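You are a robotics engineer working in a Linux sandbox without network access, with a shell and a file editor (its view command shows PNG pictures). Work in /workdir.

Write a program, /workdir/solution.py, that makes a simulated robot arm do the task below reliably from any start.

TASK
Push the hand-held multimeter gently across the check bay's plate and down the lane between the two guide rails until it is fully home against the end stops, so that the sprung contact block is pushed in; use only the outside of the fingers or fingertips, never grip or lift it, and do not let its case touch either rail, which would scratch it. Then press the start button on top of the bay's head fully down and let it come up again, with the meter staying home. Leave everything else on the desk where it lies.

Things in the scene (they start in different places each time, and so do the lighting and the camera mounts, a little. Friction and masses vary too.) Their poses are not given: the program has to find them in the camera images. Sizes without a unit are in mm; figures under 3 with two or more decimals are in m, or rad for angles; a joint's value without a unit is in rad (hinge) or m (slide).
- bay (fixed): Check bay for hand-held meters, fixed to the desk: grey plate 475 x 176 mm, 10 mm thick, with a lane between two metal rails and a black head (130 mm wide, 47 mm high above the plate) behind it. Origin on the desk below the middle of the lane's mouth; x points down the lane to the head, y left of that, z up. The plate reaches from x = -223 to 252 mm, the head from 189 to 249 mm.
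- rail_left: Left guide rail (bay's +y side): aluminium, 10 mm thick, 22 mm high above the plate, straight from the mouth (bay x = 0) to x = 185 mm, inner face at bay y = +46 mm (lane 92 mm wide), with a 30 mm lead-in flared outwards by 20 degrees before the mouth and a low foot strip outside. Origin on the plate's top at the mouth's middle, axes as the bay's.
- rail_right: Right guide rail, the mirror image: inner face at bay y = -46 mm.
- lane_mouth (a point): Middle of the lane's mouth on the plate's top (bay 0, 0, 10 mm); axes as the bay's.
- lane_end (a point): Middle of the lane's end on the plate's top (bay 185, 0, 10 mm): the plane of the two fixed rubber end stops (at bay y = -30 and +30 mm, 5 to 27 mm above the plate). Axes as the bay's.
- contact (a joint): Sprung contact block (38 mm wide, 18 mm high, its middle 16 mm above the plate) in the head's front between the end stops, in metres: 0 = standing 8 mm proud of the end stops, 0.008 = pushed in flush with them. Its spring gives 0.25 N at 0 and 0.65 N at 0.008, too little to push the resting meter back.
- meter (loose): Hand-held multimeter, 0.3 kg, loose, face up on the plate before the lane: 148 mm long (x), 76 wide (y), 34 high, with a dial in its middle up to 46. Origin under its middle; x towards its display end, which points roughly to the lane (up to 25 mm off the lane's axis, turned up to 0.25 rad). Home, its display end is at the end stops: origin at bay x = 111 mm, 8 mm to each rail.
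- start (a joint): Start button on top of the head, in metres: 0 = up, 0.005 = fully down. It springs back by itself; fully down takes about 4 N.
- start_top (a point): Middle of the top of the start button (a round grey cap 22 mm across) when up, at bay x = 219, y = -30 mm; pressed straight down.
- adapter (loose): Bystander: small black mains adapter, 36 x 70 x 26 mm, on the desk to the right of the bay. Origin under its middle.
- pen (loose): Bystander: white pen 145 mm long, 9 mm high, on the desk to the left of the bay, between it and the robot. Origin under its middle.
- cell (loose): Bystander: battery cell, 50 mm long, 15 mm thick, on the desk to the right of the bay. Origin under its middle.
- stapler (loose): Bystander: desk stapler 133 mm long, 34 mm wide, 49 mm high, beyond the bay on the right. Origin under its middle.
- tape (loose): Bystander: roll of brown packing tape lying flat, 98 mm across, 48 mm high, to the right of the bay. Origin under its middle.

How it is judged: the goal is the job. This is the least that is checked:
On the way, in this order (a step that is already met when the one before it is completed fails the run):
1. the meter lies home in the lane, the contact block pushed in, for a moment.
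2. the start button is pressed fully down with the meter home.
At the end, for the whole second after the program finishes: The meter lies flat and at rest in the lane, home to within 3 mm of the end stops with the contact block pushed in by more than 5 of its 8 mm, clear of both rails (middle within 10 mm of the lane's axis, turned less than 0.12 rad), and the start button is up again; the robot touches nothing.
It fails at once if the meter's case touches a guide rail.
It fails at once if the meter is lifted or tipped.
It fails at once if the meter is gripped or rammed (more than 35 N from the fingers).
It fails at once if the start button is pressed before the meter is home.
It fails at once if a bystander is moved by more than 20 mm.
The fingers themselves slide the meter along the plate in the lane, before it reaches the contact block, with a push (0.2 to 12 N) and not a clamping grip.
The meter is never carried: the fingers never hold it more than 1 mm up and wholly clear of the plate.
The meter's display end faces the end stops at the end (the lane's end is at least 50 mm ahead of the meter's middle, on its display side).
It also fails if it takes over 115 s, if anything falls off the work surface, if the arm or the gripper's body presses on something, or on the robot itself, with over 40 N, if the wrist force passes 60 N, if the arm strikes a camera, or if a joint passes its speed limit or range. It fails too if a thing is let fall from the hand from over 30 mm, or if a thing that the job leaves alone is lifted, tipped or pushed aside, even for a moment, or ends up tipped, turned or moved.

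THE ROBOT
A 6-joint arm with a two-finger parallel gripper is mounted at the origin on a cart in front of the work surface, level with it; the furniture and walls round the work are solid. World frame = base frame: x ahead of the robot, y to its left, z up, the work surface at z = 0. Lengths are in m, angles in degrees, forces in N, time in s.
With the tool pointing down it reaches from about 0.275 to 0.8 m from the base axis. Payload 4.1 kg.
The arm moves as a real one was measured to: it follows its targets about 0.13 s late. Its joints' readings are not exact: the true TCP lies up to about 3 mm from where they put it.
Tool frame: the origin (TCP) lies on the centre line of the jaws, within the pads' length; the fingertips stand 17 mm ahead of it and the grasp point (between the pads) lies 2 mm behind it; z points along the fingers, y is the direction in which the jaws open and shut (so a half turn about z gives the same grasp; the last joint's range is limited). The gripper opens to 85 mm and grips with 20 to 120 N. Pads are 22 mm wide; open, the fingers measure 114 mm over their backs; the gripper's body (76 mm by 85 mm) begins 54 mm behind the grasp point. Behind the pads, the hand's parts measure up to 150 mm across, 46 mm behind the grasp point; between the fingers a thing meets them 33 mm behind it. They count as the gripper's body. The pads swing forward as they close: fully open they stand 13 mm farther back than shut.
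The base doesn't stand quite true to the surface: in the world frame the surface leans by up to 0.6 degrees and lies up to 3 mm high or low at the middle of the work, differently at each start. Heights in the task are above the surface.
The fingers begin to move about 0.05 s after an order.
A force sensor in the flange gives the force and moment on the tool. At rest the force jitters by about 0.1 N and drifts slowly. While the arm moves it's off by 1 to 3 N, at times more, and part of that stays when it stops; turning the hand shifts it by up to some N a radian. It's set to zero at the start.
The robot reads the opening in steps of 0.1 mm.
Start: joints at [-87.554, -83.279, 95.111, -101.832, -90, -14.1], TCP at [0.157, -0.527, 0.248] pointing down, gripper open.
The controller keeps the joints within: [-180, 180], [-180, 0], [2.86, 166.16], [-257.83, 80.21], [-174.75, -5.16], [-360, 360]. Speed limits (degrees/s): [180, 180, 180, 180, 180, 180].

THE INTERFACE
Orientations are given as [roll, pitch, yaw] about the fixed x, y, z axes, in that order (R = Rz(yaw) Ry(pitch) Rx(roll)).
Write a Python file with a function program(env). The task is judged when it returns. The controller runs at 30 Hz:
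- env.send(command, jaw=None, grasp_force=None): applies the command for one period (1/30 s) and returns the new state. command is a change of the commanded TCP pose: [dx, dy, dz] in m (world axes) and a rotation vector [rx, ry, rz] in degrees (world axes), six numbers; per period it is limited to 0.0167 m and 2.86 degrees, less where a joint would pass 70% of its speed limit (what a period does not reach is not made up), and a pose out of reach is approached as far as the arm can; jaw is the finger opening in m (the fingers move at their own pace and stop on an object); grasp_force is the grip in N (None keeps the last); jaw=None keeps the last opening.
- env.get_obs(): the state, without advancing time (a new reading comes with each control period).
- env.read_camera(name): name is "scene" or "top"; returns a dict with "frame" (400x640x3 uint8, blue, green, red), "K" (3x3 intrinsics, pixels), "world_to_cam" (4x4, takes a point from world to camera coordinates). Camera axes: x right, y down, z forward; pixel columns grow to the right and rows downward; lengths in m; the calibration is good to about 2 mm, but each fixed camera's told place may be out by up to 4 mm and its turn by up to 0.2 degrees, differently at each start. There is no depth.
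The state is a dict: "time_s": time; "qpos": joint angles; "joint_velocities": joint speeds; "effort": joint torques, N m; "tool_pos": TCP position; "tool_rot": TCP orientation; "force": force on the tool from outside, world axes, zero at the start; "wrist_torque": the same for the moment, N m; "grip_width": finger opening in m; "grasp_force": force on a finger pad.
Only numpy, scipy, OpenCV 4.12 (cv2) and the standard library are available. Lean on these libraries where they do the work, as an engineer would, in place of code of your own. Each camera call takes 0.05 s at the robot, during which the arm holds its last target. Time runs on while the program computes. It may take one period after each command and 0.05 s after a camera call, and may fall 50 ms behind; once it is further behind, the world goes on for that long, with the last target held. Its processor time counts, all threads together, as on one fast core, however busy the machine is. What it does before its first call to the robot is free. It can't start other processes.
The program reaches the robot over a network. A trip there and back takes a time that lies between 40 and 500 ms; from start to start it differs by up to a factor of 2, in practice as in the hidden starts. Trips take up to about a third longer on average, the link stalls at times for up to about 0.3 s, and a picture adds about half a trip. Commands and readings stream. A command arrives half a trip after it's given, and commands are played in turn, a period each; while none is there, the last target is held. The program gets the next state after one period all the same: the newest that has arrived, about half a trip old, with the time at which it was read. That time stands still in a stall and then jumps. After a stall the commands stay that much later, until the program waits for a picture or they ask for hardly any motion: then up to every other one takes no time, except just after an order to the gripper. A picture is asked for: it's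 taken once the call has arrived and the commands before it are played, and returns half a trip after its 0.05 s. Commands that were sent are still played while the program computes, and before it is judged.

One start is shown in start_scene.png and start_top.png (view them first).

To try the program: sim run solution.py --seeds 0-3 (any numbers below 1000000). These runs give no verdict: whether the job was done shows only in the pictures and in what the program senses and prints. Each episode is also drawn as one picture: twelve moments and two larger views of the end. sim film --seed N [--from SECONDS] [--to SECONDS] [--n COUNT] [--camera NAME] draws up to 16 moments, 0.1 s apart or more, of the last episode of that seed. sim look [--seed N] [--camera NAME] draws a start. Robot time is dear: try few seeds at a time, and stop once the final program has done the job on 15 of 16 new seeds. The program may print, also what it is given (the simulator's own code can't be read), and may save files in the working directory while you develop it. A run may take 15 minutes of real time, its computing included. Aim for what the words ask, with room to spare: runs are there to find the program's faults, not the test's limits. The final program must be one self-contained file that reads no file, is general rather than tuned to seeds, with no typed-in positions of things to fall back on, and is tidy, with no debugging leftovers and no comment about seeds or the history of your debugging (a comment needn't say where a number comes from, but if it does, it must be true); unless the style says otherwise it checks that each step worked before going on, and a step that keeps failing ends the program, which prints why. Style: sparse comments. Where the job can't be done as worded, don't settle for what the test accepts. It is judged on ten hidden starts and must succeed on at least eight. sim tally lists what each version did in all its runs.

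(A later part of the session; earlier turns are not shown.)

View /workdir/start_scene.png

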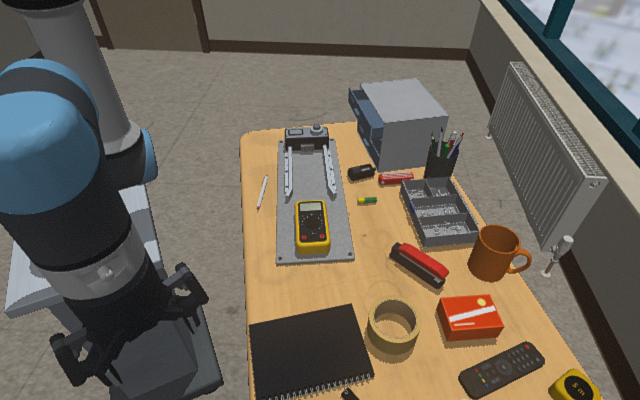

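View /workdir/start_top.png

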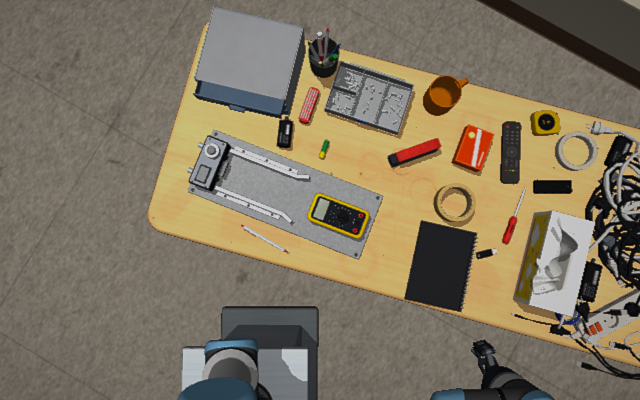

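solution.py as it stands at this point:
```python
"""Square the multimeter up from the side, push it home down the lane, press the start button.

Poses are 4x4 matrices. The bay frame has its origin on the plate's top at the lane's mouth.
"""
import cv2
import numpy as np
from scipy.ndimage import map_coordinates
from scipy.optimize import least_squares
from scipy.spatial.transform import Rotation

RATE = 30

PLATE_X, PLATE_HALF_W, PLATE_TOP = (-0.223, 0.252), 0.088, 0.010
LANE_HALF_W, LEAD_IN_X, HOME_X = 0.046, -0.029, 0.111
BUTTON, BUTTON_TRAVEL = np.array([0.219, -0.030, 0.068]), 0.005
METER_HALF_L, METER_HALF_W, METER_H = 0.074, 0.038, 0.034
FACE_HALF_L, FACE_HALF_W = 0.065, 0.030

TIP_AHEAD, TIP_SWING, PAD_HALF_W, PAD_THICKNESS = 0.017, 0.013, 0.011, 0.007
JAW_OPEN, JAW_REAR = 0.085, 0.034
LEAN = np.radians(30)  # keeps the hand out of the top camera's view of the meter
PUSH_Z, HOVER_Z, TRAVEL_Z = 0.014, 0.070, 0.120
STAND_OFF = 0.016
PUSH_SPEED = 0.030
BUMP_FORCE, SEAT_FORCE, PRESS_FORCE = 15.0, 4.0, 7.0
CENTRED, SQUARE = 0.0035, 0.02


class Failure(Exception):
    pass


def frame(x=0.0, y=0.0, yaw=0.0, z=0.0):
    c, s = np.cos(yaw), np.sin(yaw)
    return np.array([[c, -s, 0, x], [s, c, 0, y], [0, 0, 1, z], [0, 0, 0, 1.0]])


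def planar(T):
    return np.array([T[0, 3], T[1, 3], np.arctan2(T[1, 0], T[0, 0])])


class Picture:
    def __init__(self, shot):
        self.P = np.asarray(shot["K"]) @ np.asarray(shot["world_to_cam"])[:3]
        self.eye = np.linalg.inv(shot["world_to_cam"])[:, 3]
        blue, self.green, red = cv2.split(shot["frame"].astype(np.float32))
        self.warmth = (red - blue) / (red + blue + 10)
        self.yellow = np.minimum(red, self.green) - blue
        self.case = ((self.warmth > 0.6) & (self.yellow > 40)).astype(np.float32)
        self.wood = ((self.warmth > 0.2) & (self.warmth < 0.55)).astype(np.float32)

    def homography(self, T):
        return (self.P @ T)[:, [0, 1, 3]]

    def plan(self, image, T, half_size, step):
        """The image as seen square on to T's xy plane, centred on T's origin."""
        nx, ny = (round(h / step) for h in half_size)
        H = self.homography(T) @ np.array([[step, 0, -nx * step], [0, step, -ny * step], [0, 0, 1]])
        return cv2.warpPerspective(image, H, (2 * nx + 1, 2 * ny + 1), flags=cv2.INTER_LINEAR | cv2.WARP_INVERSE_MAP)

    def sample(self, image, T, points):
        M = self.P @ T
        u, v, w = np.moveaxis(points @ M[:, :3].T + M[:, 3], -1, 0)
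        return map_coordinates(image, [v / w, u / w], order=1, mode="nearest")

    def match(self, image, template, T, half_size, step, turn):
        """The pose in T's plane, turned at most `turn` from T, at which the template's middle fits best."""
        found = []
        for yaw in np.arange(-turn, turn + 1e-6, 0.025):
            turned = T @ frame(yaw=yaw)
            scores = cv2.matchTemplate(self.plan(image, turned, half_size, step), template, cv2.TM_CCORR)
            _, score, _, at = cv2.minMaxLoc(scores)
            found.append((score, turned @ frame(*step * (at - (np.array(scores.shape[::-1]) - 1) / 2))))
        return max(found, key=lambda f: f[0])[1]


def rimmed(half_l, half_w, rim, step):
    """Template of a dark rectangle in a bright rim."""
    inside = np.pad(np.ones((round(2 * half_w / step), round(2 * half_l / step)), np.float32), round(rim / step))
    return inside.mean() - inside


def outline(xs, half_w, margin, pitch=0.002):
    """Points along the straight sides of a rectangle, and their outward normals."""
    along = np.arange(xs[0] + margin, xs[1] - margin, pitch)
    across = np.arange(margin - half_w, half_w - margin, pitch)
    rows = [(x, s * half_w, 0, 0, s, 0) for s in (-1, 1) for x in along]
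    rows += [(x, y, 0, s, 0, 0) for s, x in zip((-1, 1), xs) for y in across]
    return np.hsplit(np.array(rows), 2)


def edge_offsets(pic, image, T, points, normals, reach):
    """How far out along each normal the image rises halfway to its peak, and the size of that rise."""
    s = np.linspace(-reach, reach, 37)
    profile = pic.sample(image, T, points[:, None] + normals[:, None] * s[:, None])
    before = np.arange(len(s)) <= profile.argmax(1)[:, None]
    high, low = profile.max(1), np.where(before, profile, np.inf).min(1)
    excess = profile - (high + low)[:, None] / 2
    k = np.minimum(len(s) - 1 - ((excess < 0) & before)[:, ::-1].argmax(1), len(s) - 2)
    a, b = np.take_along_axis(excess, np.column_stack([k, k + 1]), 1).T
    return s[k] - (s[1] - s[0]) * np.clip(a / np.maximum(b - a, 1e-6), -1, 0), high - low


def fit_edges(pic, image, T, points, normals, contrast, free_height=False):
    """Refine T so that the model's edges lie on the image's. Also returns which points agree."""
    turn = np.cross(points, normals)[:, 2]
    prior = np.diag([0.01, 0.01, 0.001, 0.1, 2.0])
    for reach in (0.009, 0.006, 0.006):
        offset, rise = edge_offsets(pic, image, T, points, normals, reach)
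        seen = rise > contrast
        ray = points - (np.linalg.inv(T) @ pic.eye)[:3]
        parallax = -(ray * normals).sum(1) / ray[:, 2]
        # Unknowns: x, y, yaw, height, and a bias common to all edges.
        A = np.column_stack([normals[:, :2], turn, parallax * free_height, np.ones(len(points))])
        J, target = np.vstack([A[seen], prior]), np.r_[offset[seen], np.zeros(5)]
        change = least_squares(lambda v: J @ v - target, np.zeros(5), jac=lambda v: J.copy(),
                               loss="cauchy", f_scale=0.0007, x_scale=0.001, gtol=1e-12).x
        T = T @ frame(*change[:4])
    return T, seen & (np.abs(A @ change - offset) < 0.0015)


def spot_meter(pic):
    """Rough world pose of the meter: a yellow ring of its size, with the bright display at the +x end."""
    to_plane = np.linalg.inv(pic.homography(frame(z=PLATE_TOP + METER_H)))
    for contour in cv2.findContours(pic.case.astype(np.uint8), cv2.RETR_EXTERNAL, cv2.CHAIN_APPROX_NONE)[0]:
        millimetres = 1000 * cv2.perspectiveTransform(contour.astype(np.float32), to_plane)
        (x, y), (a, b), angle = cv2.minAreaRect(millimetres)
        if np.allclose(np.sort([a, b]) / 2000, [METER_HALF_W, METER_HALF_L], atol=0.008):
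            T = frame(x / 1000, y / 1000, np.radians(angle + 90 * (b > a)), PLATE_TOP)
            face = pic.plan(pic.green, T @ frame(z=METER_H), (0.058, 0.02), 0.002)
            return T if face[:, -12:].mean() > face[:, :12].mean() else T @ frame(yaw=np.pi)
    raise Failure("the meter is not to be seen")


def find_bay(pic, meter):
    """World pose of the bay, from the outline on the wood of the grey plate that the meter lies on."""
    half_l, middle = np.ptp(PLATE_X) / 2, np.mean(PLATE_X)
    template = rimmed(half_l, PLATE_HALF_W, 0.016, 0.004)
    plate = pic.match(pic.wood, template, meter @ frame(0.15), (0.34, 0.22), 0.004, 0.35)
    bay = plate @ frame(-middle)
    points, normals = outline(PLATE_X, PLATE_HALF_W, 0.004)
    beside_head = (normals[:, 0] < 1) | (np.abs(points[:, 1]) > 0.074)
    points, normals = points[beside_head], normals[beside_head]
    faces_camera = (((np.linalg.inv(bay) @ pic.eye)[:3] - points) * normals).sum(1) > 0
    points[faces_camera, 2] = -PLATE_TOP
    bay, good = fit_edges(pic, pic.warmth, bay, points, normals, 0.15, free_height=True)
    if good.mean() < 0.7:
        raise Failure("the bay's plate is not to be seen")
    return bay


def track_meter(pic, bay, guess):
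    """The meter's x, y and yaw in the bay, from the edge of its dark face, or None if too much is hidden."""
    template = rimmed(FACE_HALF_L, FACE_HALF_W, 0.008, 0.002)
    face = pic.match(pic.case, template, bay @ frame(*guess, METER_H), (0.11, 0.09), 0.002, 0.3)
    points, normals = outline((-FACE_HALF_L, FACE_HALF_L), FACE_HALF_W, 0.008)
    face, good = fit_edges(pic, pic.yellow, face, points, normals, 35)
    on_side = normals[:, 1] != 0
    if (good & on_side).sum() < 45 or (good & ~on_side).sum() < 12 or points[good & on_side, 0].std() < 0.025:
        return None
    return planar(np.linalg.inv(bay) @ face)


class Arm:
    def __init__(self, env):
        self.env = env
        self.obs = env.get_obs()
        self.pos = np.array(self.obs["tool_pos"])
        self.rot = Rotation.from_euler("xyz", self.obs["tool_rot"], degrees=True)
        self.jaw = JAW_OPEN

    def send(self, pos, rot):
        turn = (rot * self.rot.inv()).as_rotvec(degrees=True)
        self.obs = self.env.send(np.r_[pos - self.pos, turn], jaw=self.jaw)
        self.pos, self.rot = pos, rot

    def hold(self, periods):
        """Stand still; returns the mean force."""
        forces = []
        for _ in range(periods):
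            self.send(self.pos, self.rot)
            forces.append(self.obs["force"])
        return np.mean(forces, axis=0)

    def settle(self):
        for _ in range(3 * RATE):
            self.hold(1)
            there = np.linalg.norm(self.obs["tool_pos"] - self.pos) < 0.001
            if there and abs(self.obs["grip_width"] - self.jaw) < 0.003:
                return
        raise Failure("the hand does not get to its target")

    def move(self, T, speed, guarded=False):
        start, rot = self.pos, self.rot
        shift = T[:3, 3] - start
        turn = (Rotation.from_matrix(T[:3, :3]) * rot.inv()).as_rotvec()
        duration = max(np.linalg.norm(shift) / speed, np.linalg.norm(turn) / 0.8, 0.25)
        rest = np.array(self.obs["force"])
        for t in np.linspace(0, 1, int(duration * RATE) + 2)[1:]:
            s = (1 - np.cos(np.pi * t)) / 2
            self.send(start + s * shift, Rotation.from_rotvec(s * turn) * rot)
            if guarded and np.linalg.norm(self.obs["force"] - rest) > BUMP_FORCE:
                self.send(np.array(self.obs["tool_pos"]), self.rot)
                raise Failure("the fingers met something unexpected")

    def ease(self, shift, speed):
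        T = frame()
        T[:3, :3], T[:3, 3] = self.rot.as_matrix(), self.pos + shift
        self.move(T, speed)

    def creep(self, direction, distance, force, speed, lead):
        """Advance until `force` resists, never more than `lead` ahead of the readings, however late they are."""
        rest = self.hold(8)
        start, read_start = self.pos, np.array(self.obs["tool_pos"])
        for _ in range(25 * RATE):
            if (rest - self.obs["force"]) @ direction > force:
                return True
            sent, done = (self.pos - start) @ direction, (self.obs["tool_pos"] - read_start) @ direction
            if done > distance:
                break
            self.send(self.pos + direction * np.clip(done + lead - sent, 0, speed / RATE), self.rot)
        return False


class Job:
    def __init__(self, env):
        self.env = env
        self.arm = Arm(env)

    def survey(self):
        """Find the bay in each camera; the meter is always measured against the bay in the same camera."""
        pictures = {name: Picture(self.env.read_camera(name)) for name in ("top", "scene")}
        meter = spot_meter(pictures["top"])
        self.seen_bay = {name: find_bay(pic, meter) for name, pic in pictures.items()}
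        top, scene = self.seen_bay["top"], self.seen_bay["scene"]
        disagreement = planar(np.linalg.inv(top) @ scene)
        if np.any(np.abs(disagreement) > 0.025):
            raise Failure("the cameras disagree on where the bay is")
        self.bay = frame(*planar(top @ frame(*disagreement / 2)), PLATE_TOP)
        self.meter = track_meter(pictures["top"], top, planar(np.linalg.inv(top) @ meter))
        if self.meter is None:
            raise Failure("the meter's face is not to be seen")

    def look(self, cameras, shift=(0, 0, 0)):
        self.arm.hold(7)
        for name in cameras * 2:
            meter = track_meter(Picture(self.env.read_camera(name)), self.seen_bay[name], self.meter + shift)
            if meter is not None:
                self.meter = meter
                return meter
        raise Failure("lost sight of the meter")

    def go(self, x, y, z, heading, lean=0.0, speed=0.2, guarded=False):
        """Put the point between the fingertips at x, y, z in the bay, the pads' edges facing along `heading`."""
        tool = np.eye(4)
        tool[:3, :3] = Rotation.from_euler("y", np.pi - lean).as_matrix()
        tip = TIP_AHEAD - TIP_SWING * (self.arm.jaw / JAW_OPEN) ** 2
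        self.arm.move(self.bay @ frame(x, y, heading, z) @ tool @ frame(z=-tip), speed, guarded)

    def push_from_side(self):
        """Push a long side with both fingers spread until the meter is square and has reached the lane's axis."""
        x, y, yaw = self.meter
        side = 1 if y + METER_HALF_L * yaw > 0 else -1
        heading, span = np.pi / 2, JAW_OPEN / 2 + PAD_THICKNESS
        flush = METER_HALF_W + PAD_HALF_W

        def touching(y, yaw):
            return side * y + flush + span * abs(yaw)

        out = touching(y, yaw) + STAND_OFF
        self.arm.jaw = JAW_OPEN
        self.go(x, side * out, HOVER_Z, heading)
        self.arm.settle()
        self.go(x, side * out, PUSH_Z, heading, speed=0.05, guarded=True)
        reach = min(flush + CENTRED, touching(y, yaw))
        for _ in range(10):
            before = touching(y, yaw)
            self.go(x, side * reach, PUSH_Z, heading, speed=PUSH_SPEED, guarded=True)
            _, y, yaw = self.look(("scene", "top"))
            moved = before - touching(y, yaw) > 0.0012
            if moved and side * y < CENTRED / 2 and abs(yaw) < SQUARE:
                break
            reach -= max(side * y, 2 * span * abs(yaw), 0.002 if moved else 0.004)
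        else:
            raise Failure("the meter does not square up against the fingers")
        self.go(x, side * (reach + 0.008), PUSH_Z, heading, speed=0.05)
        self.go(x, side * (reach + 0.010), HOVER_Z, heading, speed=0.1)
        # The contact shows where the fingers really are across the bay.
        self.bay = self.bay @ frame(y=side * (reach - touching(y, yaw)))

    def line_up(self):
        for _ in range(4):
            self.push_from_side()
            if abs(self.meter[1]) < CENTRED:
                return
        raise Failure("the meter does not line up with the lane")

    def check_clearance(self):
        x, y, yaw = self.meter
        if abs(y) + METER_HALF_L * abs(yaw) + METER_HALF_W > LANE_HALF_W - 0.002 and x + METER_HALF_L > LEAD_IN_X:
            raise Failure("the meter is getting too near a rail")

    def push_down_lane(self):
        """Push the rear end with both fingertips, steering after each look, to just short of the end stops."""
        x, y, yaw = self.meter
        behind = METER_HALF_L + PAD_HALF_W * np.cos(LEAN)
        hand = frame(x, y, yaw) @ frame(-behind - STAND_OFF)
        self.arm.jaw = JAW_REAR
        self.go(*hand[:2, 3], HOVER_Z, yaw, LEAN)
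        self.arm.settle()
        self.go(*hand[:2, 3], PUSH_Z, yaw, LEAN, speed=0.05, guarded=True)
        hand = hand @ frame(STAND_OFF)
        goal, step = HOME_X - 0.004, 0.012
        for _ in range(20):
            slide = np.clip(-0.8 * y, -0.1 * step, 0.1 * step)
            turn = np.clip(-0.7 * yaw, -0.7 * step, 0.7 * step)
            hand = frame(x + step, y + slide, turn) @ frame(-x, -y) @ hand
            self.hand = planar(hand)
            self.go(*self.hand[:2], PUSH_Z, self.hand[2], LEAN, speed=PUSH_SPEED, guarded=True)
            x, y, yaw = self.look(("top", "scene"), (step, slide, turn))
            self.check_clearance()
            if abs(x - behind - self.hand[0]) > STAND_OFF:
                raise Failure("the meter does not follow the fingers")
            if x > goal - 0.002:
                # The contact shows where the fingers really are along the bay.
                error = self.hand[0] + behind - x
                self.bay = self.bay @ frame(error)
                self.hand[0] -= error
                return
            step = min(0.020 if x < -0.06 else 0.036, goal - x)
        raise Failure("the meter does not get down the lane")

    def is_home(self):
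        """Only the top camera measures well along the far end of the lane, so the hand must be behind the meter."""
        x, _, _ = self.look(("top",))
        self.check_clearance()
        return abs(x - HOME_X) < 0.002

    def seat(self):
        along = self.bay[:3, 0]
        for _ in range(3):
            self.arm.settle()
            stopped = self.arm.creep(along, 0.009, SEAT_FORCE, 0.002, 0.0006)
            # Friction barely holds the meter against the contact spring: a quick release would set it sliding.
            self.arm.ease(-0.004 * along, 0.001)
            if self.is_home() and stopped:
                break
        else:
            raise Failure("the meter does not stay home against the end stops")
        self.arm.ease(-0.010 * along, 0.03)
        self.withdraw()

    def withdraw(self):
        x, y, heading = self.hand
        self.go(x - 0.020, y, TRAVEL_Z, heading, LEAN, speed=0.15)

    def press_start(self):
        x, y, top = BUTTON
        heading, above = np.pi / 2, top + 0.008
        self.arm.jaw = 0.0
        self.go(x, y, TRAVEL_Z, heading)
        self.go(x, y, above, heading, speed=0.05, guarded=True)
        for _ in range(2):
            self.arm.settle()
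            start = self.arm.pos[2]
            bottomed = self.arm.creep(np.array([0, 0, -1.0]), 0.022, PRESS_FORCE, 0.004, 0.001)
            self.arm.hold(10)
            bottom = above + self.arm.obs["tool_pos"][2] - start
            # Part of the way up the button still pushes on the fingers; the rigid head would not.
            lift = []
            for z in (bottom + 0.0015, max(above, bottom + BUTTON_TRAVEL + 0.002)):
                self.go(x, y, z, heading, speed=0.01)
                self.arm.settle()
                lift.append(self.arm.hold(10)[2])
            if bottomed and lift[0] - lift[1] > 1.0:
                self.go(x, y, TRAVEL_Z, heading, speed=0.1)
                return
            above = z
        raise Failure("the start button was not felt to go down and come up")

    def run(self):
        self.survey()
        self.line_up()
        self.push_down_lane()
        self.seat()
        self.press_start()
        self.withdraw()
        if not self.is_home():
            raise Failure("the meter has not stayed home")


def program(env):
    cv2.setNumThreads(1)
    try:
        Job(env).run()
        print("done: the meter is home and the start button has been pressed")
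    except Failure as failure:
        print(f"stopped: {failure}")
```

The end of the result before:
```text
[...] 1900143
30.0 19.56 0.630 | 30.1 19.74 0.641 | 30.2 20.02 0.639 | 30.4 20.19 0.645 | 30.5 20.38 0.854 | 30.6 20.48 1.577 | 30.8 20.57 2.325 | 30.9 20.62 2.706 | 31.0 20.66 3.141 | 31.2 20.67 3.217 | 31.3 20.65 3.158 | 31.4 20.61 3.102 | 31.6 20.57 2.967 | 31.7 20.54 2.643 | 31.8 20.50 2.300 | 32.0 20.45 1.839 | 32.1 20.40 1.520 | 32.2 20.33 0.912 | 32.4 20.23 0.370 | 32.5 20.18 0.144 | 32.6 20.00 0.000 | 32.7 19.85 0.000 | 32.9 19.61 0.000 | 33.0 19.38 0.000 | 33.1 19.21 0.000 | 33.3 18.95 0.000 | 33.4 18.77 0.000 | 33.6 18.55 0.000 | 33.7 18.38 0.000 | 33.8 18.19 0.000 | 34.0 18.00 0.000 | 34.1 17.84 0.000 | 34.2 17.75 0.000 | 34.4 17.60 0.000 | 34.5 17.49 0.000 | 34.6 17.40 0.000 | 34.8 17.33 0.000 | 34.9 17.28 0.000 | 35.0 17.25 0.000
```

```bash
cd /workdir; sed -i 's/return abs(x - HOME_X) < 0.002/return abs(x - HOME_X) < HOME_TOLERANCE/; s/^CENTRED, SQUARE = 0.0035, 0.02/CENTRED, SQUARE, HOME_TOLERANCE = 0.0035, 0.02, 0.003/; s/-0.030, 0.068\]/-0.030, 0.069]/; s/ease(-0.004 \* along/ease(-0.0045 * along/' solution.py
cat > dev/m.py <<'E'
import sys; sys.path.insert(0,'.')
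import solution as S
from solution import *
import pickle,glob
fe=S.fit_edges; last={}
def f2(pic,image,T,p,n,c,**k):
    T,g=fe(pic,image,T,p,n,c,**k); o,r=edge_offsets(pic,image,T,p,n,.006)
    last.update(g=g,n=n,r=r); return T,g
S.fit_edges=f2
for f in sorted(glob.glob('dev/run_*.pkl')):
    log,shots,marks=pickle.load(open(f,'rb'))
    P={n:Picture(s) for n,i,s in shots[:2]}
    m=spot_meter(P['top']); B={}; q=[]
    for n in P: B[n]=find_bay(P[n],m); q.append(round(last['g'].mean(),2))
    g=planar(np.linalg.inv(B['top'])@m); w={'top':[],'scene':[]}
    for n,i,s in shots:
        r=track_meter(Picture(s),B[n],g)
        if r is None: 
            r=track_meter(Picture(s),B[n],g+[.03,0,0])
            if r is None: continue
        g=r+([.015,0,0] if n=='top' and i>0 and r[0]<.1 else 0); sd=last['n'][:,1]!=0
        w[n].append([(last['g']&sd).sum(),(last['g']&~sd).sum(),np.percentile(last['r'][last['g']],20)])
    pl=P['top'].plan(P['top'].warmth,B['top'],(.1,.03),.004); wd=P['top'].plan(P['top'].warmth,B['top']@frame(-.15,.11),(.05,.01),.004)
    print(f[8:15],q,(1000*planar(np.linalg.inv(B['top'])@B['scene'])).round(1),'yaw',planar(B['top'])[2].round(2),{n:np.min(w[n],0).round() for n in w},'plate',np.median(pl).round(2),'wood',np.median(wd).round(2))
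E
python3 dev/m.py
```

```text
1795868 [np.float64(1.0), np.float64(1.0)] [-1.1  5.1  3.4] yaw 1.08 {'top': array([114.,  44., 188.]), 'scene': array([81., 39., 86.])} plate 0.01 wood 0.34
1857654 [np.float64(1.0), np.float64(1.0)] [11.2  5.9  2.1] yaw 1.32 {'top': array([114.,  44., 218.]), 'scene': array([ 79.,  43., 146.])} plate 0.02 wood 0.33
1880282 [np.float64(1.0), np.float64(1.0)] [13.8 -1.2  6.4] yaw 1.22 {'top': array([114.,  44., 226.]), 'scene': array([96., 22., 64.])} plate -0.02 wood 0.27
1884139 [np.float64(0.99), np.float64(1.0)] [ 6.8 -1.   4.9] yaw 1.15 {'top': array([114.,  44., 217.]), 'scene': array([114.,  24.,  82.])} plate 0.02 wood 0.28
1900143 [np.float64(1.0), np.float64(1.0)] [18.5 -5.7  1.3] yaw 1.32 {'top': array([114.,  44., 218.]), 'scene': array([114.,  39.,  57.])} plate 0.02 wood 0.28
2017456 [np.float64(1.0), np.float64(1.0)] [11.  -0.4 -0.4] yaw 1.16 {'top': array([114.,  44., 191.]), 'scene': array([114.,  26.,  61.])} plate 0.01 wood 0.34
2110281 [np.float64(1.0), np.float64(1.0)] [ 0.6  2.3 -1.7] yaw 1.13 {'top': array([114.,  44., 189.]), 'scene': array([114.,  39.,  63.])} plate -0.01 wood 0.32
2170698 [np.float64(1.0), np.float64(1.0)] [15.3  0.6 -0.8] yaw 1.18 {'top': array([114.,  44., 179.]), 'scene': array([109.,  26.,  79.])} plate -0.0 wood 0.26
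```

```bash
cd /workdir; python3 - <<'E'
s=open('solution.py').read()
def r(a,b):
    global s
    assert s.count(a)==1,a
    s=s.replace(a,b)
r("(self.yellow > 40)","(self.yellow > 30)")
r("(self.warmth > 0.2)","(self.warmth > 0.15)")
r("normals, 0.15, free","normals, 0.12, free")
r("points, normals, 35)","points, normals, 28)")
r("np.abs(disagreement) > 0.025","np.abs(disagreement) > 0.04")
r("        self.bay = frame(*planar(top @ frame(*disagreement / 2)), PLATE_TOP)","        self.bay = frame(*planar(top @ frame(*disagreement * SCENE_WEIGHT)), PLATE_TOP)")
r("STAND_OFF = 0.016\n","STAND_OFF = 0.016\nSCENE_WEIGHT = 0.25\n")
r("""        self.arm = Arm(env)
""","""        self.arm = Arm(env)
        self.seen_bay = {}  # per camera
        self.bay = None  # as the arm's readings place it
        self.meter = self.hand = None  # x, y, yaw in the bay
        self.least_clearance = LANE_HALF_W - METER_HALF_W
""")
r("""        if abs(y) + METER_HALF_L * abs(yaw) + METER_HALF_W > LANE_HALF_W - 0.002 and x + METER_HALF_L > LEAD_IN_X:
""","""        if x + METER_HALF_L > LEAD_IN_X:
            clearance = LANE_HALF_W - METER_HALF_W - abs(y) - METER_HALF_L * abs(yaw)
            self.least_clearance = min(self.least_clearance, clearance)
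        if self.least_clearance < 0.002:
""")
r("""    try:
        Job(env).run()
        print("done: the meter is home and the start button has been pressed")
    except Failure as failure:
        print(f"stopped: {failure}")
""","""    job = Job(env)
    try:
        job.run()
    except Failure as failure:
        print(f"stopped: {failure}")
    else:
        print(f"done: start button pressed, meter seen {1000 * (HOME_X - job.meter[0]):+.1f} mm from the end stops, "
              f"least clearance to a rail {1000 * job.least_clearance:.1f} mm")
""")
open('solution.py','w').write(s)
E
python3 dev/m.py | cut -c1-200; sed -n 150,400p solution.py; time sim run solution.py --seeds 100-103
```

```text
1795868 [np.float64(1.0), np.float64(1.0)] [-1.1  5.1  3.4] yaw 1.08 {'top': array([114.,  44., 188.]), 'scene': array([82., 40., 85.])} plate 0.01 wood 0.34
1857654 [np.float64(1.0), np.float64(1.0)] [11.2  5.9  2.1] yaw 1.32 {'top': array([114.,  44., 218.]), 'scene': array([ 80.,  43., 143.])} plate 0.02 wood 0.33
1880282 [np.float64(1.0), np.float64(1.0)] [13.8 -1.2  6.4] yaw 1.22 {'top': array([114.,  44., 226.]), 'scene': array([98., 27., 62.])} plate -0.02 wood 0.27
1884139 [np.float64(0.99), np.float64(1.0)] [ 6.8 -1.   4.9] yaw 1.15 {'top': array([114.,  44., 217.]), 'scene': array([114.,  25.,  82.])} plate 0.02 wood 0.28
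1900143 [np.float64(1.0), np.float64(1.0)] [18.5 -5.7  1.3] yaw 1.32 {'top': array([114.,  44., 218.]), 'scene': array([114.,  39.,  57.])} plate 0.02 wood 0.28
2017456 [np.float64(1.0), np.float64(1.0)] [11.  -0.4 -0.4] yaw 1.16 {'top': array([114.,  44., 191.]), 'scene': array([114.,  27.,  61.])} plate 0.01 wood 0.34
2110281 [np.float64(1.0), np.float64(1.0)] [-0.   2.3 -1.7] yaw 1.13 {'top': array([114.,  44., 189.]), 'scene': array([114.,  41.,  63.])} plate -0.01 wood 0.32
2170698 [np.float64(1.0), np.float64(1.0)] [15.3  0.6 -0.8] yaw 1.18 {'top': array([114.,  44., 179.]), 'scene': array([109.,  30.,  79.])} plate -0.0 wood 0.26
    return bay


def track_meter(pic, bay, guess):
    """The meter's x, y and yaw in the bay, from the edge of its dark face, or None if too much is hidden."""
    template = rimmed(FACE_HALF_L, FACE_HALF_W, 0.008, 0.002)
    face = pic.match(pic.case, template, bay @ frame(*guess, METER_H), (0.11, 0.09), 0.002, 0.3)
    points, normals = outline((-FACE_HALF_L, FACE_HALF_L), FACE_HALF_W, 0.008)
    face, good = fit_edges(pic, pic.yellow, face, points, normals, 28)
    on_side = normals[:, 1] != 0
    if (good & on_side).sum() < 45 or (good & ~on_side).sum() < 12 or points[good & on_side, 0].std() < 0.025:
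        return None
    return planar(np.linalg.inv(bay) @ face)


class Arm:
    def __init__(self, env):
        self.env = env
        self.obs = env.get_obs()
        self.pos = np.array(self.obs["tool_pos"])
        self.rot = Rotation.from_euler("xyz", self.obs["tool_rot"], degrees=True)
        self.jaw = JAW_OPEN

    def send(self, pos, rot):
        turn = (rot * self.rot.inv()).as_rotvec(degrees=True)
        self.obs = self.env.send(np.r_[pos - self.pos, turn], jaw=self.jaw)
        self.pos, self.rot = pos, rot

    def hold(self, periods):
        """Stand still; returns the mean force."""
        forces = []
        for _ in range(periods):
            self.send(self.pos, self.rot)
            forces.append(self.obs["force"])
        return np.mean(forces, axis=0)

    def settle(self):
        for _ in range(3 * RATE):
            self.hold(1)
            there = np.linalg.norm(self.obs["tool_pos"] - self.pos) < 0.001
            if there and abs(self.obs["grip_width"] - self.jaw) < 0.003:
                return
        raise Failure("the hand does not get to its target")

    def move(self, T, speed, guarded=False):
        start, rot = self.pos, self.rot
        shift = T[:3, 3] - start
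        turn = (Rotation.from_matrix(T[:3, :3]) * rot.inv()).as_rotvec()
        duration = max(np.linalg.norm(shift) / speed, np.linalg.norm(turn) / 0.8, 0.25)
        rest = np.array(self.obs["force"])
        for t in np.linspace(0, 1, int(duration * RATE) + 2)[1:]:
            s = (1 - np.cos(np.pi * t)) / 2
            self.send(start + s * shift, Rotation.from_rotvec(s * turn) * rot)
            if guarded and np.linalg.norm(self.obs["force"] - rest) > BUMP_FORCE:
                self.send(np.array(self.obs["tool_pos"]), self.rot)
                raise Failure("the fingers met something unexpected")

    def ease(self, shift, speed):
        T = frame()
        T[:3, :3], T[:3, 3] = self.rot.as_matrix(), self.pos + shift
        self.move(T, speed)

    def creep(self, direction, distance, force, speed, lead):
        """Advance until `force` resists, never more than `lead` ahead of the readings, however late they are."""
        rest = self.hold(8)
        start, read_start = self.pos, np.array(self.obs["tool_pos"])
        for _ in range(25 * RATE):
            if (rest - self.obs["force"]) @ direction > force:
                return True
            sent, done = (self.pos - start) @ direction, (self.obs["tool_pos"] - read_start) @ direction
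            if done > distance:
                break
            self.send(self.pos + direction * np.clip(done + lead - sent, 0, speed / RATE), self.rot)
        return False


class Job:
    def __init__(self, env):
        self.env = env
        self.arm = Arm(env)
        self.seen_bay = {}  # per camera
        self.bay = None  # as the arm's readings place it
        self.meter = self.hand = None  # x, y, yaw in the bay
        self.least_clearance = LANE_HALF_W - METER_HALF_W

    def survey(self):
        """Find the bay in each camera; the meter is always measured against the bay in the same camera."""
        pictures = {name: Picture(self.env.read_camera(name)) for name in ("top", "scene")}
        meter = spot_meter(pictures["top"])
        self.seen_bay = {name: find_bay(pic, meter) for name, pic in pictures.items()}
        top, scene = self.seen_bay["top"], self.seen_bay["scene"]
        disagreement = planar(np.linalg.inv(top) @ scene)
        if np.any(np.abs(disagreement) > 0.04):
            raise Failure("the cameras disagree on where the bay is")
        self.bay = frame(*planar(top @ frame(*disagreement * SCENE_WEIGHT)), PLATE_TOP)
        self.meter = track_meter(pictures["top"], top, planar(np.linalg.inv(top) @ meter))
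        if self.meter is None:
            raise Failure("the meter's face is not to be seen")

    def look(self, cameras, shift=(0, 0, 0)):
        self.arm.hold(7)
        for name in cameras * 2:
            meter = track_meter(Picture(self.env.read_camera(name)), self.seen_bay[name], self.meter + shift)
            if meter is not None:
                self.meter = meter
                return meter
        raise Failure("lost sight of the meter")

    def go(self, x, y, z, heading, lean=0.0, speed=0.2, guarded=False):
        """Put the point between the fingertips at x, y, z in the bay, the pads' edges facing along `heading`."""
        tool = np.eye(4)
        tool[:3, :3] = Rotation.from_euler("y", np.pi - lean).as_matrix()
        tip = TIP_AHEAD - TIP_SWING * (self.arm.jaw / JAW_OPEN) ** 2
        self.arm.move(self.bay @ frame(x, y, heading, z) @ tool @ frame(z=-tip), speed, guarded)

    def push_from_side(self):
        """Push a long side with both fingers spread until the meter is square and has reached the lane's axis."""
        x, y, yaw = self.meter
        side = 1 if y + METER_HALF_L * yaw > 0 else -1
        heading, span = np.pi / 2, JAW_OPEN / 2 + PAD_THICKNESS
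        flush = METER_HALF_W + PAD_HALF_W

        def touching(y, yaw):
            return side * y + flush + span * abs(yaw)

        out = touching(y, yaw) + STAND_OFF
        self.arm.jaw = JAW_OPEN
        self.go(x, side * out, HOVER_Z, heading)
        self.arm.settle()
        self.go(x, side * out, PUSH_Z, heading, speed=0.05, guarded=True)
        reach = min(flush + CENTRED, touching(y, yaw))
        for _ in range(10):
            before = touching(y, yaw)
            self.go(x, side * reach, PUSH_Z, heading, speed=PUSH_SPEED, guarded=True)
            _, y, yaw = self.look(("scene", "top"))
            moved = before - touching(y, yaw) > 0.0012
            if moved and side * y < CENTRED / 2 and abs(yaw) < SQUARE:
                break
            reach -= max(side * y, 2 * span * abs(yaw), 0.002 if moved else 0.004)
        else:
            raise Failure("the meter does not square up against the fingers")
        self.go(x, side * (reach + 0.008), PUSH_Z, heading, speed=0.05)
        self.go(x, side * (reach + 0.010), HOVER_Z, heading, speed=0.1)
        # The contact shows where the fingers really are across the bay.
        self.bay = self.bay @ frame(y=side * (reach - touching(y, yaw)))

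    def line_up(self):
        for _ in range(4):
            self.push_from_side()
            if abs(self.meter[1]) < CENTRED:
                return
        raise Failure("the meter does not line up with the lane")

    def check_clearance(self):
        x, y, yaw = self.meter
        if x + METER_HALF_L > LEAD_IN_X:
            clearance = LANE_HALF_W - METER_HALF_W - abs(y) - METER_HALF_L * abs(yaw)
            self.least_clearance = min(self.least_clearance, clearance)
        if self.least_clearance < 0.002:
            raise Failure("the meter is getting too near a rail")

    def push_down_lane(self):
        """Push the rear end with both fingertips, steering after each look, to just short of the end stops."""
        x, y, yaw = self.meter
        behind = METER_HALF_L + PAD_HALF_W * np.cos(LEAN)
        hand = frame(x, y, yaw) @ frame(-behind - STAND_OFF)
        self.arm.jaw = JAW_REAR
        self.go(*hand[:2, 3], HOVER_Z, yaw, LEAN)
        self.arm.settle()
        self.go(*hand[:2, 3], PUSH_Z, yaw, LEAN, speed=0.05, guarded=True)
        hand = hand @ frame(STAND_OFF)
        goal, step = HOME_X - 0.004, 0.012
        for _ in range(20):
            slide = np.clip(-0.8 * y, -0.1 * step, 0.1 * step)
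            turn = np.clip(-0.7 * yaw, -0.7 * step, 0.7 * step)
            hand = frame(x + step, y + slide, turn) @ frame(-x, -y) @ hand
            self.hand = planar(hand)
            self.go(*self.hand[:2], PUSH_Z, self.hand[2], LEAN, speed=PUSH_SPEED, guarded=True)
            x, y, yaw = self.look(("top", "scene"), (step, slide, turn))
            self.check_clearance()
            if abs(x - behind - self.hand[0]) > STAND_OFF:
                raise Failure("the meter does not follow the fingers")
            if x > goal - 0.002:
                # The contact shows where the fingers really are along the bay.
                error = self.hand[0] + behind - x
                self.bay = self.bay @ frame(error)
                self.hand[0] -= error
                return
            step = min(0.020 if x < -0.06 else 0.036, goal - x)
        raise Failure("the meter does not get down the lane")

    def is_home(self):
        """Only the top camera measures well along the far end of the lane, so the hand must be behind the meter."""
        x, _, _ = self.look(("top",))
        self.check_clearance()
        return abs(x - HOME_X) < HOME_TOLERANCE

    def seat(self):
        along = self.bay[:3, 0]
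        for _ in range(3):
            self.arm.settle()
            stopped = self.arm.creep(along, 0.009, SEAT_FORCE, 0.002, 0.0006)
            # Friction barely holds the meter against the contact spring: a quick release would set it sliding.
            self.arm.ease(-0.0045 * along, 0.001)
            if self.is_home() and stopped:
                break
        else:
            raise Failure("the meter does not stay home against the end stops")
        self.arm.ease(-0.010 * along, 0.03)
        self.withdraw()

    def withdraw(self):
        x, y, heading = self.hand
        self.go(x - 0.020, y, TRAVEL_Z, heading, LEAN, speed=0.15)

    def press_start(self):
        x, y, top = BUTTON
        heading, above = np.pi / 2, top + 0.008
        self.arm.jaw = 0.0
        self.go(x, y, TRAVEL_Z, heading)
        self.go(x, y, above, heading, speed=0.05, guarded=True)
        for _ in range(2):
            self.arm.settle()
            start = self.arm.pos[2]
            bottomed = self.arm.creep(np.array([0, 0, -1.0]), 0.022, PRESS_FORCE, 0.004, 0.001)
            self.arm.hold(10)
            bottom = above + self.arm.obs["tool_pos"][2] - start
            # Part of the way up the button still pushes on the fingers; the rigid head would not.
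            lift = []
            for z in (bottom + 0.0015, max(above, bottom + BUTTON_TRAVEL + 0.002)):
                self.go(x, y, z, heading, speed=0.01)
                self.arm.settle()
                lift.append(self.arm.hold(10)[2])
            if bottomed and lift[0] - lift[1] > 1.0:
                self.go(x, y, TRAVEL_Z, heading, speed=0.1)
                return
            above = z
        raise Failure("the start button was not felt to go down and come up")

    def run(self):
        self.survey()
        self.line_up()
        self.push_down_lane()
        self.seat()
        self.press_start()
        self.withdraw()
        if not self.is_home():
            raise Failure("the meter has not stayed home")


def program(env):
seed 100: ran (59.49 s, 0.28 s of it while the program computed)
  peaks (forces smoothed over 0.04 s; joint_speed as a share of its limit): {'wrist_N': 12.97, 'joint_speed': 0.26}
  printed:
    done: start button pressed, meter seen -1.1 mm from the end stops, least clearance to a rail 7.4 mm
seed 101: ran (51.43 s, 0.16 s of it while the program computed)
  peaks (forces smoothed over 0.04 s; joint_speed as a share of its limit): {'wrist_N': 13.26, 'joint_speed': 0.28}
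  printed:
    done: start button pressed, meter seen -0.7 mm from the end stops, least clearance to a rail 7.7 mm
seed 102: ran (54.14 s, 0.14 s of it while the program computed)
  peaks (forces smoothed over 0.04 s; joint_speed as a share of its limit): {'wrist_N': 14.22, 'joint_speed': 0.25}
  printed:
    done: start button pressed, meter seen -0.1 mm from the end stops, least clearance to a rail 7.4 mm
seed 103: ran (52.8 s, 0.19 s of it while the program computed)
  peaks (forces smoothed over 0.04 s; joint_speed as a share of its limit): {'wrist_N': 15.32, 'joint_speed': 0.27}
  printed:
    done: start button pressed, meter seen +2.2 mm from the end stops, least clearance to a rail 7.4 mm
seed 100 drawn, picture: /workdir/pics/film_17_100.png
seed 101 drawn, picture: /workdir/pics/film_17_101.png
seed 102 drawn, picture: /workdir/pics/film_17_102.png
seed 103 drawn, picture: /workdir/pics/film_17_103.png
4 run

real	2m39.122s
user	0m0.066s
sys	0m0.009s
```

```bash
cd /workdir; python3 - <<'E'
s=open('solution.py').read()
def r(a,b):
    global s
    assert s.count(a)==1,a
    s=s.replace(a,b)
r("""        self.least_clearance = LANE""","""        self.home_x = HOME_X  # as the top camera sees it
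        self.least_clearance = LANE""")
r("abs(x - HOME_X) < HOME_TOL","abs(x - self.home_x) < HOME_TOL")
r("""            # Friction barely holds the meter against the contact spring: a quick release would set it sliding.
""","""            stopped = stopped and self.is_home()
            if stopped:
                self.home_x = self.meter[0]
            # The contact spring is about as strong as the plate's friction: a quick release would set the meter sliding.
""")
r("if self.is_home() and stopped:","if stopped and self.is_home():")
r("meter seen {1000 * (HOME_X - job.meter[0]):+.1f} mm","meter {1000 * abs(job.home_x - job.meter[0]):.1f} mm")
open('solution.py','w').write(s)
E
time sim run solution.py --seeds 103-106
```

View /workdir/pics/film_17_100.png

```text
seed 103: ran (53.19 s, 0.19 s of it while the program computed)
  peaks (forces smoothed over 0.04 s; joint_speed as a share of its limit): {'wrist_N': 15.25, 'joint_speed': 0.27}
  printed:
    done: start button pressed, meter 2.5 mm from the end stops, least clearance to a rail 7.4 mm
seed 104: ran (50.98 s, 0.28 s of it while the program computed)
  peaks (forces smoothed over 0.04 s; joint_speed as a share of its limit): {'wrist_N': 12.9, 'joint_speed': 0.26}
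  printed:
    done: start button pressed, meter 0.0 mm from the end stops, least clearance to a rail 7.3 mm
seed 105: ran (55.38 s, 0.17 s of it while the program computed)
  peaks (forces smoothed over 0.04 s; joint_speed as a share of its limit): {'wrist_N': 13.75, 'joint_speed': 0.25}
  printed:
    done: start button pressed, meter 0.0 mm from the end stops, least clearance to a rail 7.3 mm
seed 106: ran (62.03 s, 0.2 s of it while the program computed)
  peaks (forces smoothed over 0.04 s; joint_speed as a share of its limit): {'wrist_N': 12.78, 'joint_speed': 0.27}
  printed:
    done: start button pressed, meter 0.0 mm from the end stops, least clearance to a rail 7.7 mm
seed 103 drawn, picture: /workdir/pics/film_21_103.png
seed 104 drawn, picture: /workdir/pics/film_21_104.png
seed 105 drawn, picture: /workdir/pics/film_21_105.png
seed 106 drawn, picture: /workdir/pics/film_21_106.png
4 run

real	2m51.518s
user	0m0.044s
sys	0m0.009s
```

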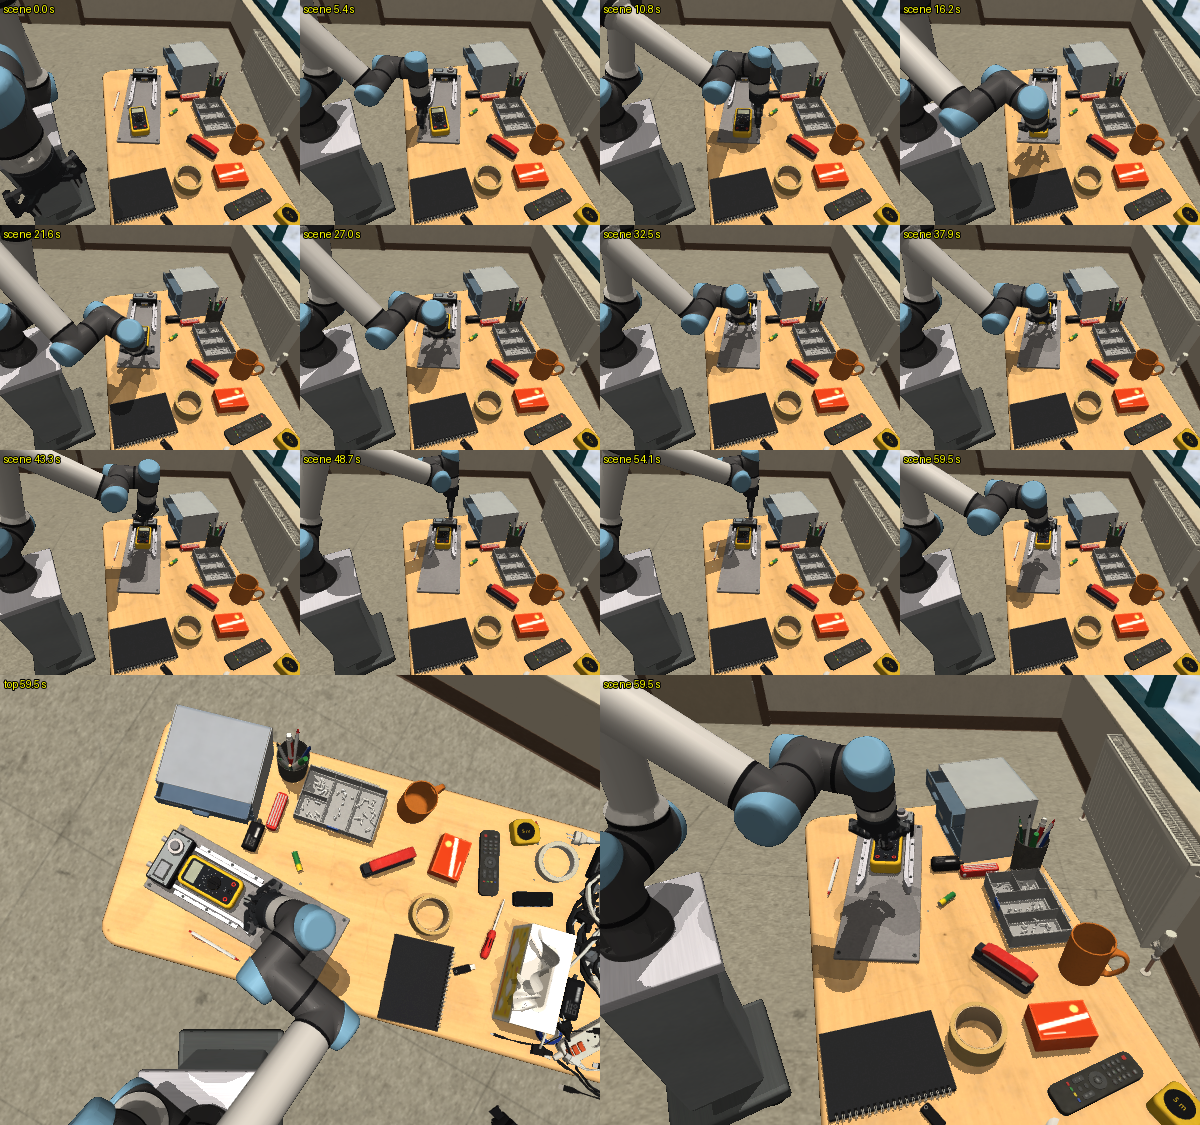

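```bash
cd /workdir; sim run solution.py --seeds 107-110 | grep -v drawn; sim run solution.py --seeds 111-114 | grep -v drawn
```

```text
seed 107: ran (58.03 s, 0.19 s of it while the program computed)
  peaks (forces smoothed over 0.04 s; joint_speed as a share of its limit): {'wrist_N': 15.18, 'joint_speed': 0.26}
  printed:
    done: start button pressed, meter 0.0 mm from the end stops, least clearance to a rail 7.8 mm
seed 108: ran (54.78 s, 0.24 s of it while the program computed)
  peaks (forces smoothed over 0.04 s; joint_speed as a share of its limit): {'wrist_N': 12.82, 'joint_speed': 0.26}
  printed:
    done: start button pressed, meter 0.0 mm from the end stops, least clearance to a rail 7.4 mm
seed 109: ran (53.25 s, 0.22 s of it while the program computed)
  peaks (forces smoothed over 0.04 s; joint_speed as a share of its limit): {'wrist_N': 13.51, 'joint_speed': 0.25}
  printed:
    done: start button pressed, meter 0.1 mm from the end stops, least clearance to a rail 7.5 mm
seed 110: ran (52.18 s, 0.33 s of it while the program computed)
  peaks (forces smoothed over 0.04 s; joint_speed as a share of its limit): {'wrist_N': 12.77, 'joint_speed': 0.28}
  printed:
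    done: start button pressed, meter 0.0 mm from the end stops, least clearance to a rail 7.7 mm
4 run
seed 111: ran (51.71 s, 0.23 s of it while the program computed)
  peaks (forces smoothed over 0.04 s; joint_speed as a share of its limit): {'wrist_N': 15.62, 'joint_speed': 0.26}
  printed:
    done: start button pressed, meter 0.0 mm from the end stops, least clearance to a rail 7.6 mm
seed 112: ran (64.88 s, 0.23 s of it while the program computed)
  peaks (forces smoothed over 0.04 s; joint_speed as a share of its limit): {'wrist_N': 13.79, 'joint_speed': 0.25}
  printed:
    done: start button pressed, meter 0.1 mm from the end stops, least clearance to a rail 7.8 mm
seed 113: ran (50.41 s, 0.28 s of it while the program computed)
  peaks (forces smoothed over 0.04 s; joint_speed as a share of its limit): {'wrist_N': 15.55, 'joint_speed': 0.29}
  printed:
    done: start button pressed, meter 0.1 mm from the end stops, least clearance to a rail 7.7 mm
seed 114: ran (54.19 s, 0.28 s of it while the program computed)
  peaks (forces smoothed over 0.04 s; joint_speed as a share of its limit): {'wrist_N': 13.77, 'joint_speed': 0.29}
  printed:
    done: start button pressed, meter 0.0 mm from the end stops, least clearance to a rail 7.7 mm
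4 run
```

```bash
cd /workdir; sim tally; ls pics; md5sum solution.py; ls -la solution.py
```

```text
version 1, dev/cap.py: 4 runs, on seeds 0-3; peak wrist force 0 N, highest fall 0 mm, largest shift of a thing to be left alone 0 mm
version 2, dev/run.py: 1 runs, on seeds 2; peak wrist force 14 N, highest fall 0 mm, largest shift of a thing to be left alone 0 mm
version 3, dev/run.py: 4 runs, on seeds 4-7; peak wrist force 14 N, highest fall 0 mm, largest shift of a thing to be left alone 0 mm
version 4, dev/run.py: 4 runs, on seeds 7-10; peak wrist force 15 N, highest fall 0 mm, largest shift of a thing to be left alone 0 mm
version 5, solution.py: 4 runs, on seeds 100-103; peak wrist force 15 N, highest fall 0 mm, largest shift of a thing to be left alone 0 mm
version 6, solution.py as it stands: 12 runs, on seeds 103-114; peak wrist force 16 N, highest fall 0 mm, largest shift of a thing to be left alone 0 mm
film_13_10.png
film_13_7.png
film_13_8.png
film_13_9.png
film_17_100.png
film_17_101.png
film_17_102.png
film_17_103.png
film_21_103.png
film_21_104.png
film_21_105.png
film_21_106.png
film_25_107.png
film_25_108.png
film_25_109.png
film_25_110.png
film_29_111.png
film_29_112.png
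film_29_113.png
film_29_114.png
film_5_2.png
film_9_4.png
film_9_5.png
film_9_6.png
film_9_7.png
look_1.png
part_0_7.png
51637a454504fd161b2da55bacc71156  solution.py
-rw-r--r-- 1 agent agent 19194 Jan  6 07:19 solution.py
```

```bash
cd /workdir; sim run solution.py --seeds 115-118; sim tally | tail -1
```

View /workdir/pics/film_29_112.png

```text
seed 115: ran (55.93 s, 0.45 s of it while the program computed)
  peaks (forces smoothed over 0.04 s; joint_speed as a share of its limit): {'wrist_N': 14.62, 'joint_speed': 0.26}
  printed:
    done: start button pressed, meter 0.0 mm from the end stops, least clearance to a rail 7.7 mm
seed 116: ran (53.94 s, 0.37 s of it while the program computed)
  peaks (forces smoothed over 0.04 s; joint_speed as a share of its limit): {'wrist_N': 15.16, 'joint_speed': 0.28}
  printed:
    done: start button pressed, meter 0.0 mm from the end stops, least clearance to a rail 7.6 mm
seed 117: ran (54.86 s, 0.21 s of it while the program computed)
  peaks (forces smoothed over 0.04 s; joint_speed as a share of its limit): {'wrist_N': 13.62, 'joint_speed': 0.27}
  printed:
    done: start button pressed, meter 0.0 mm from the end stops, least clearance to a rail 7.7 mm
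seed 118: ran (54.01 s, 0.17 s of it while the program computed)
  peaks (forces smoothed over 0.04 s; joint_speed as a share of its limit): {'wrist_N': 13.02, 'joint_speed': 0.25}
  printed:
    done: start button pressed, meter 0.0 mm from the end stops, least clearance to a rail 7.0 mm
seed 115 drawn, picture: /workdir/pics/film_33_115.png
seed 116 drawn, picture: /workdir/pics/film_33_116.png
seed 117 drawn, picture: /workdir/pics/film_33_117.png
seed 118 drawn, picture: /workdir/pics/film_33_118.png
4 run
version 6, solution.py as it stands: 16 runs, on seeds 103-118; peak wrist force 16 N, highest fall 0 mm, largest shift of a thing to be left alone 0 mm
```

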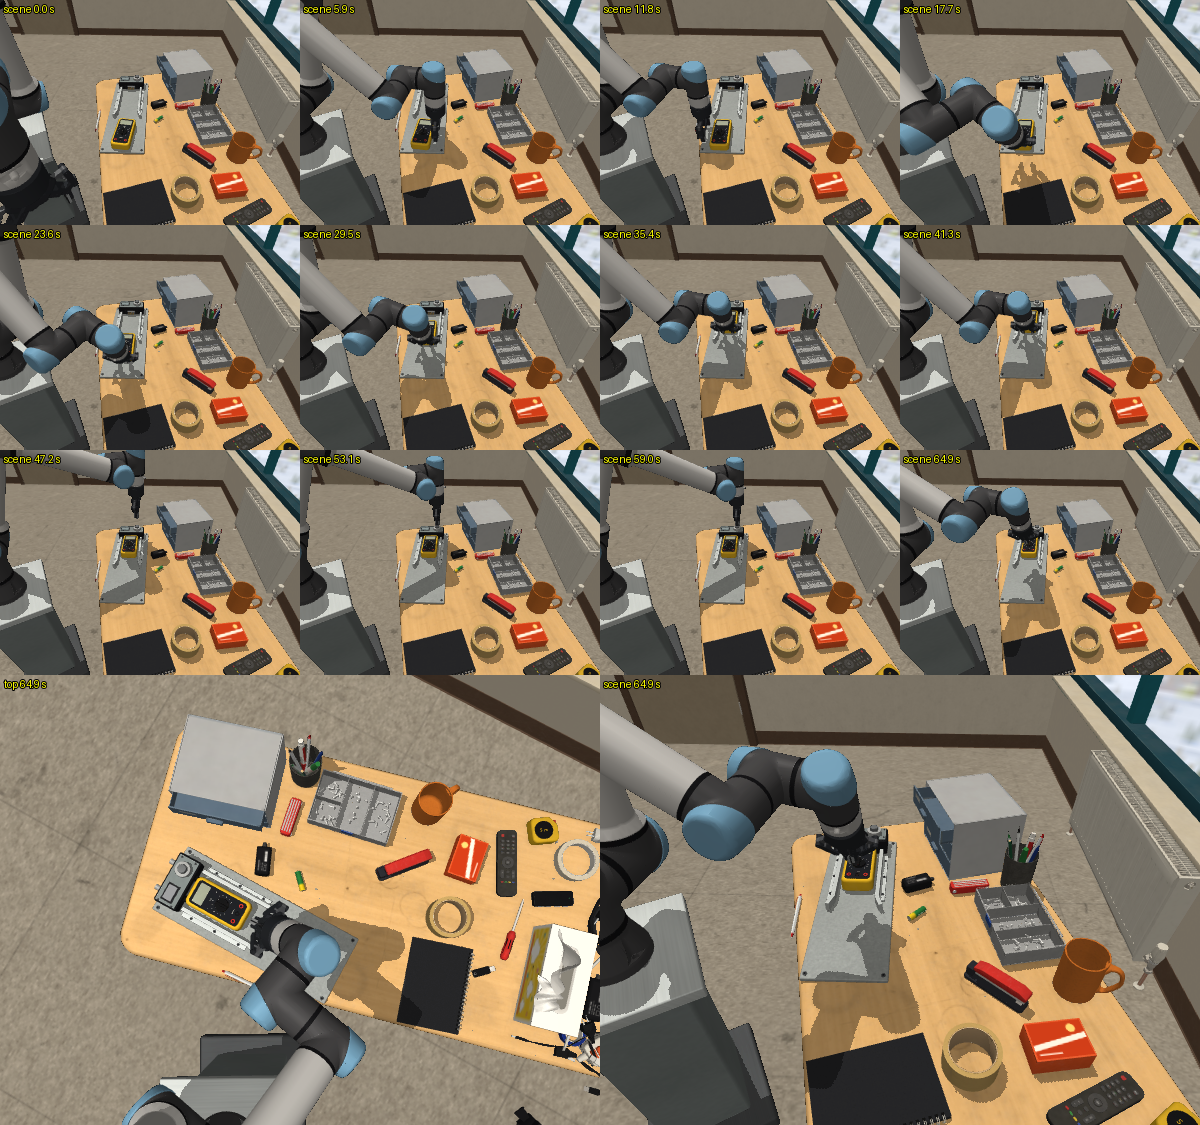

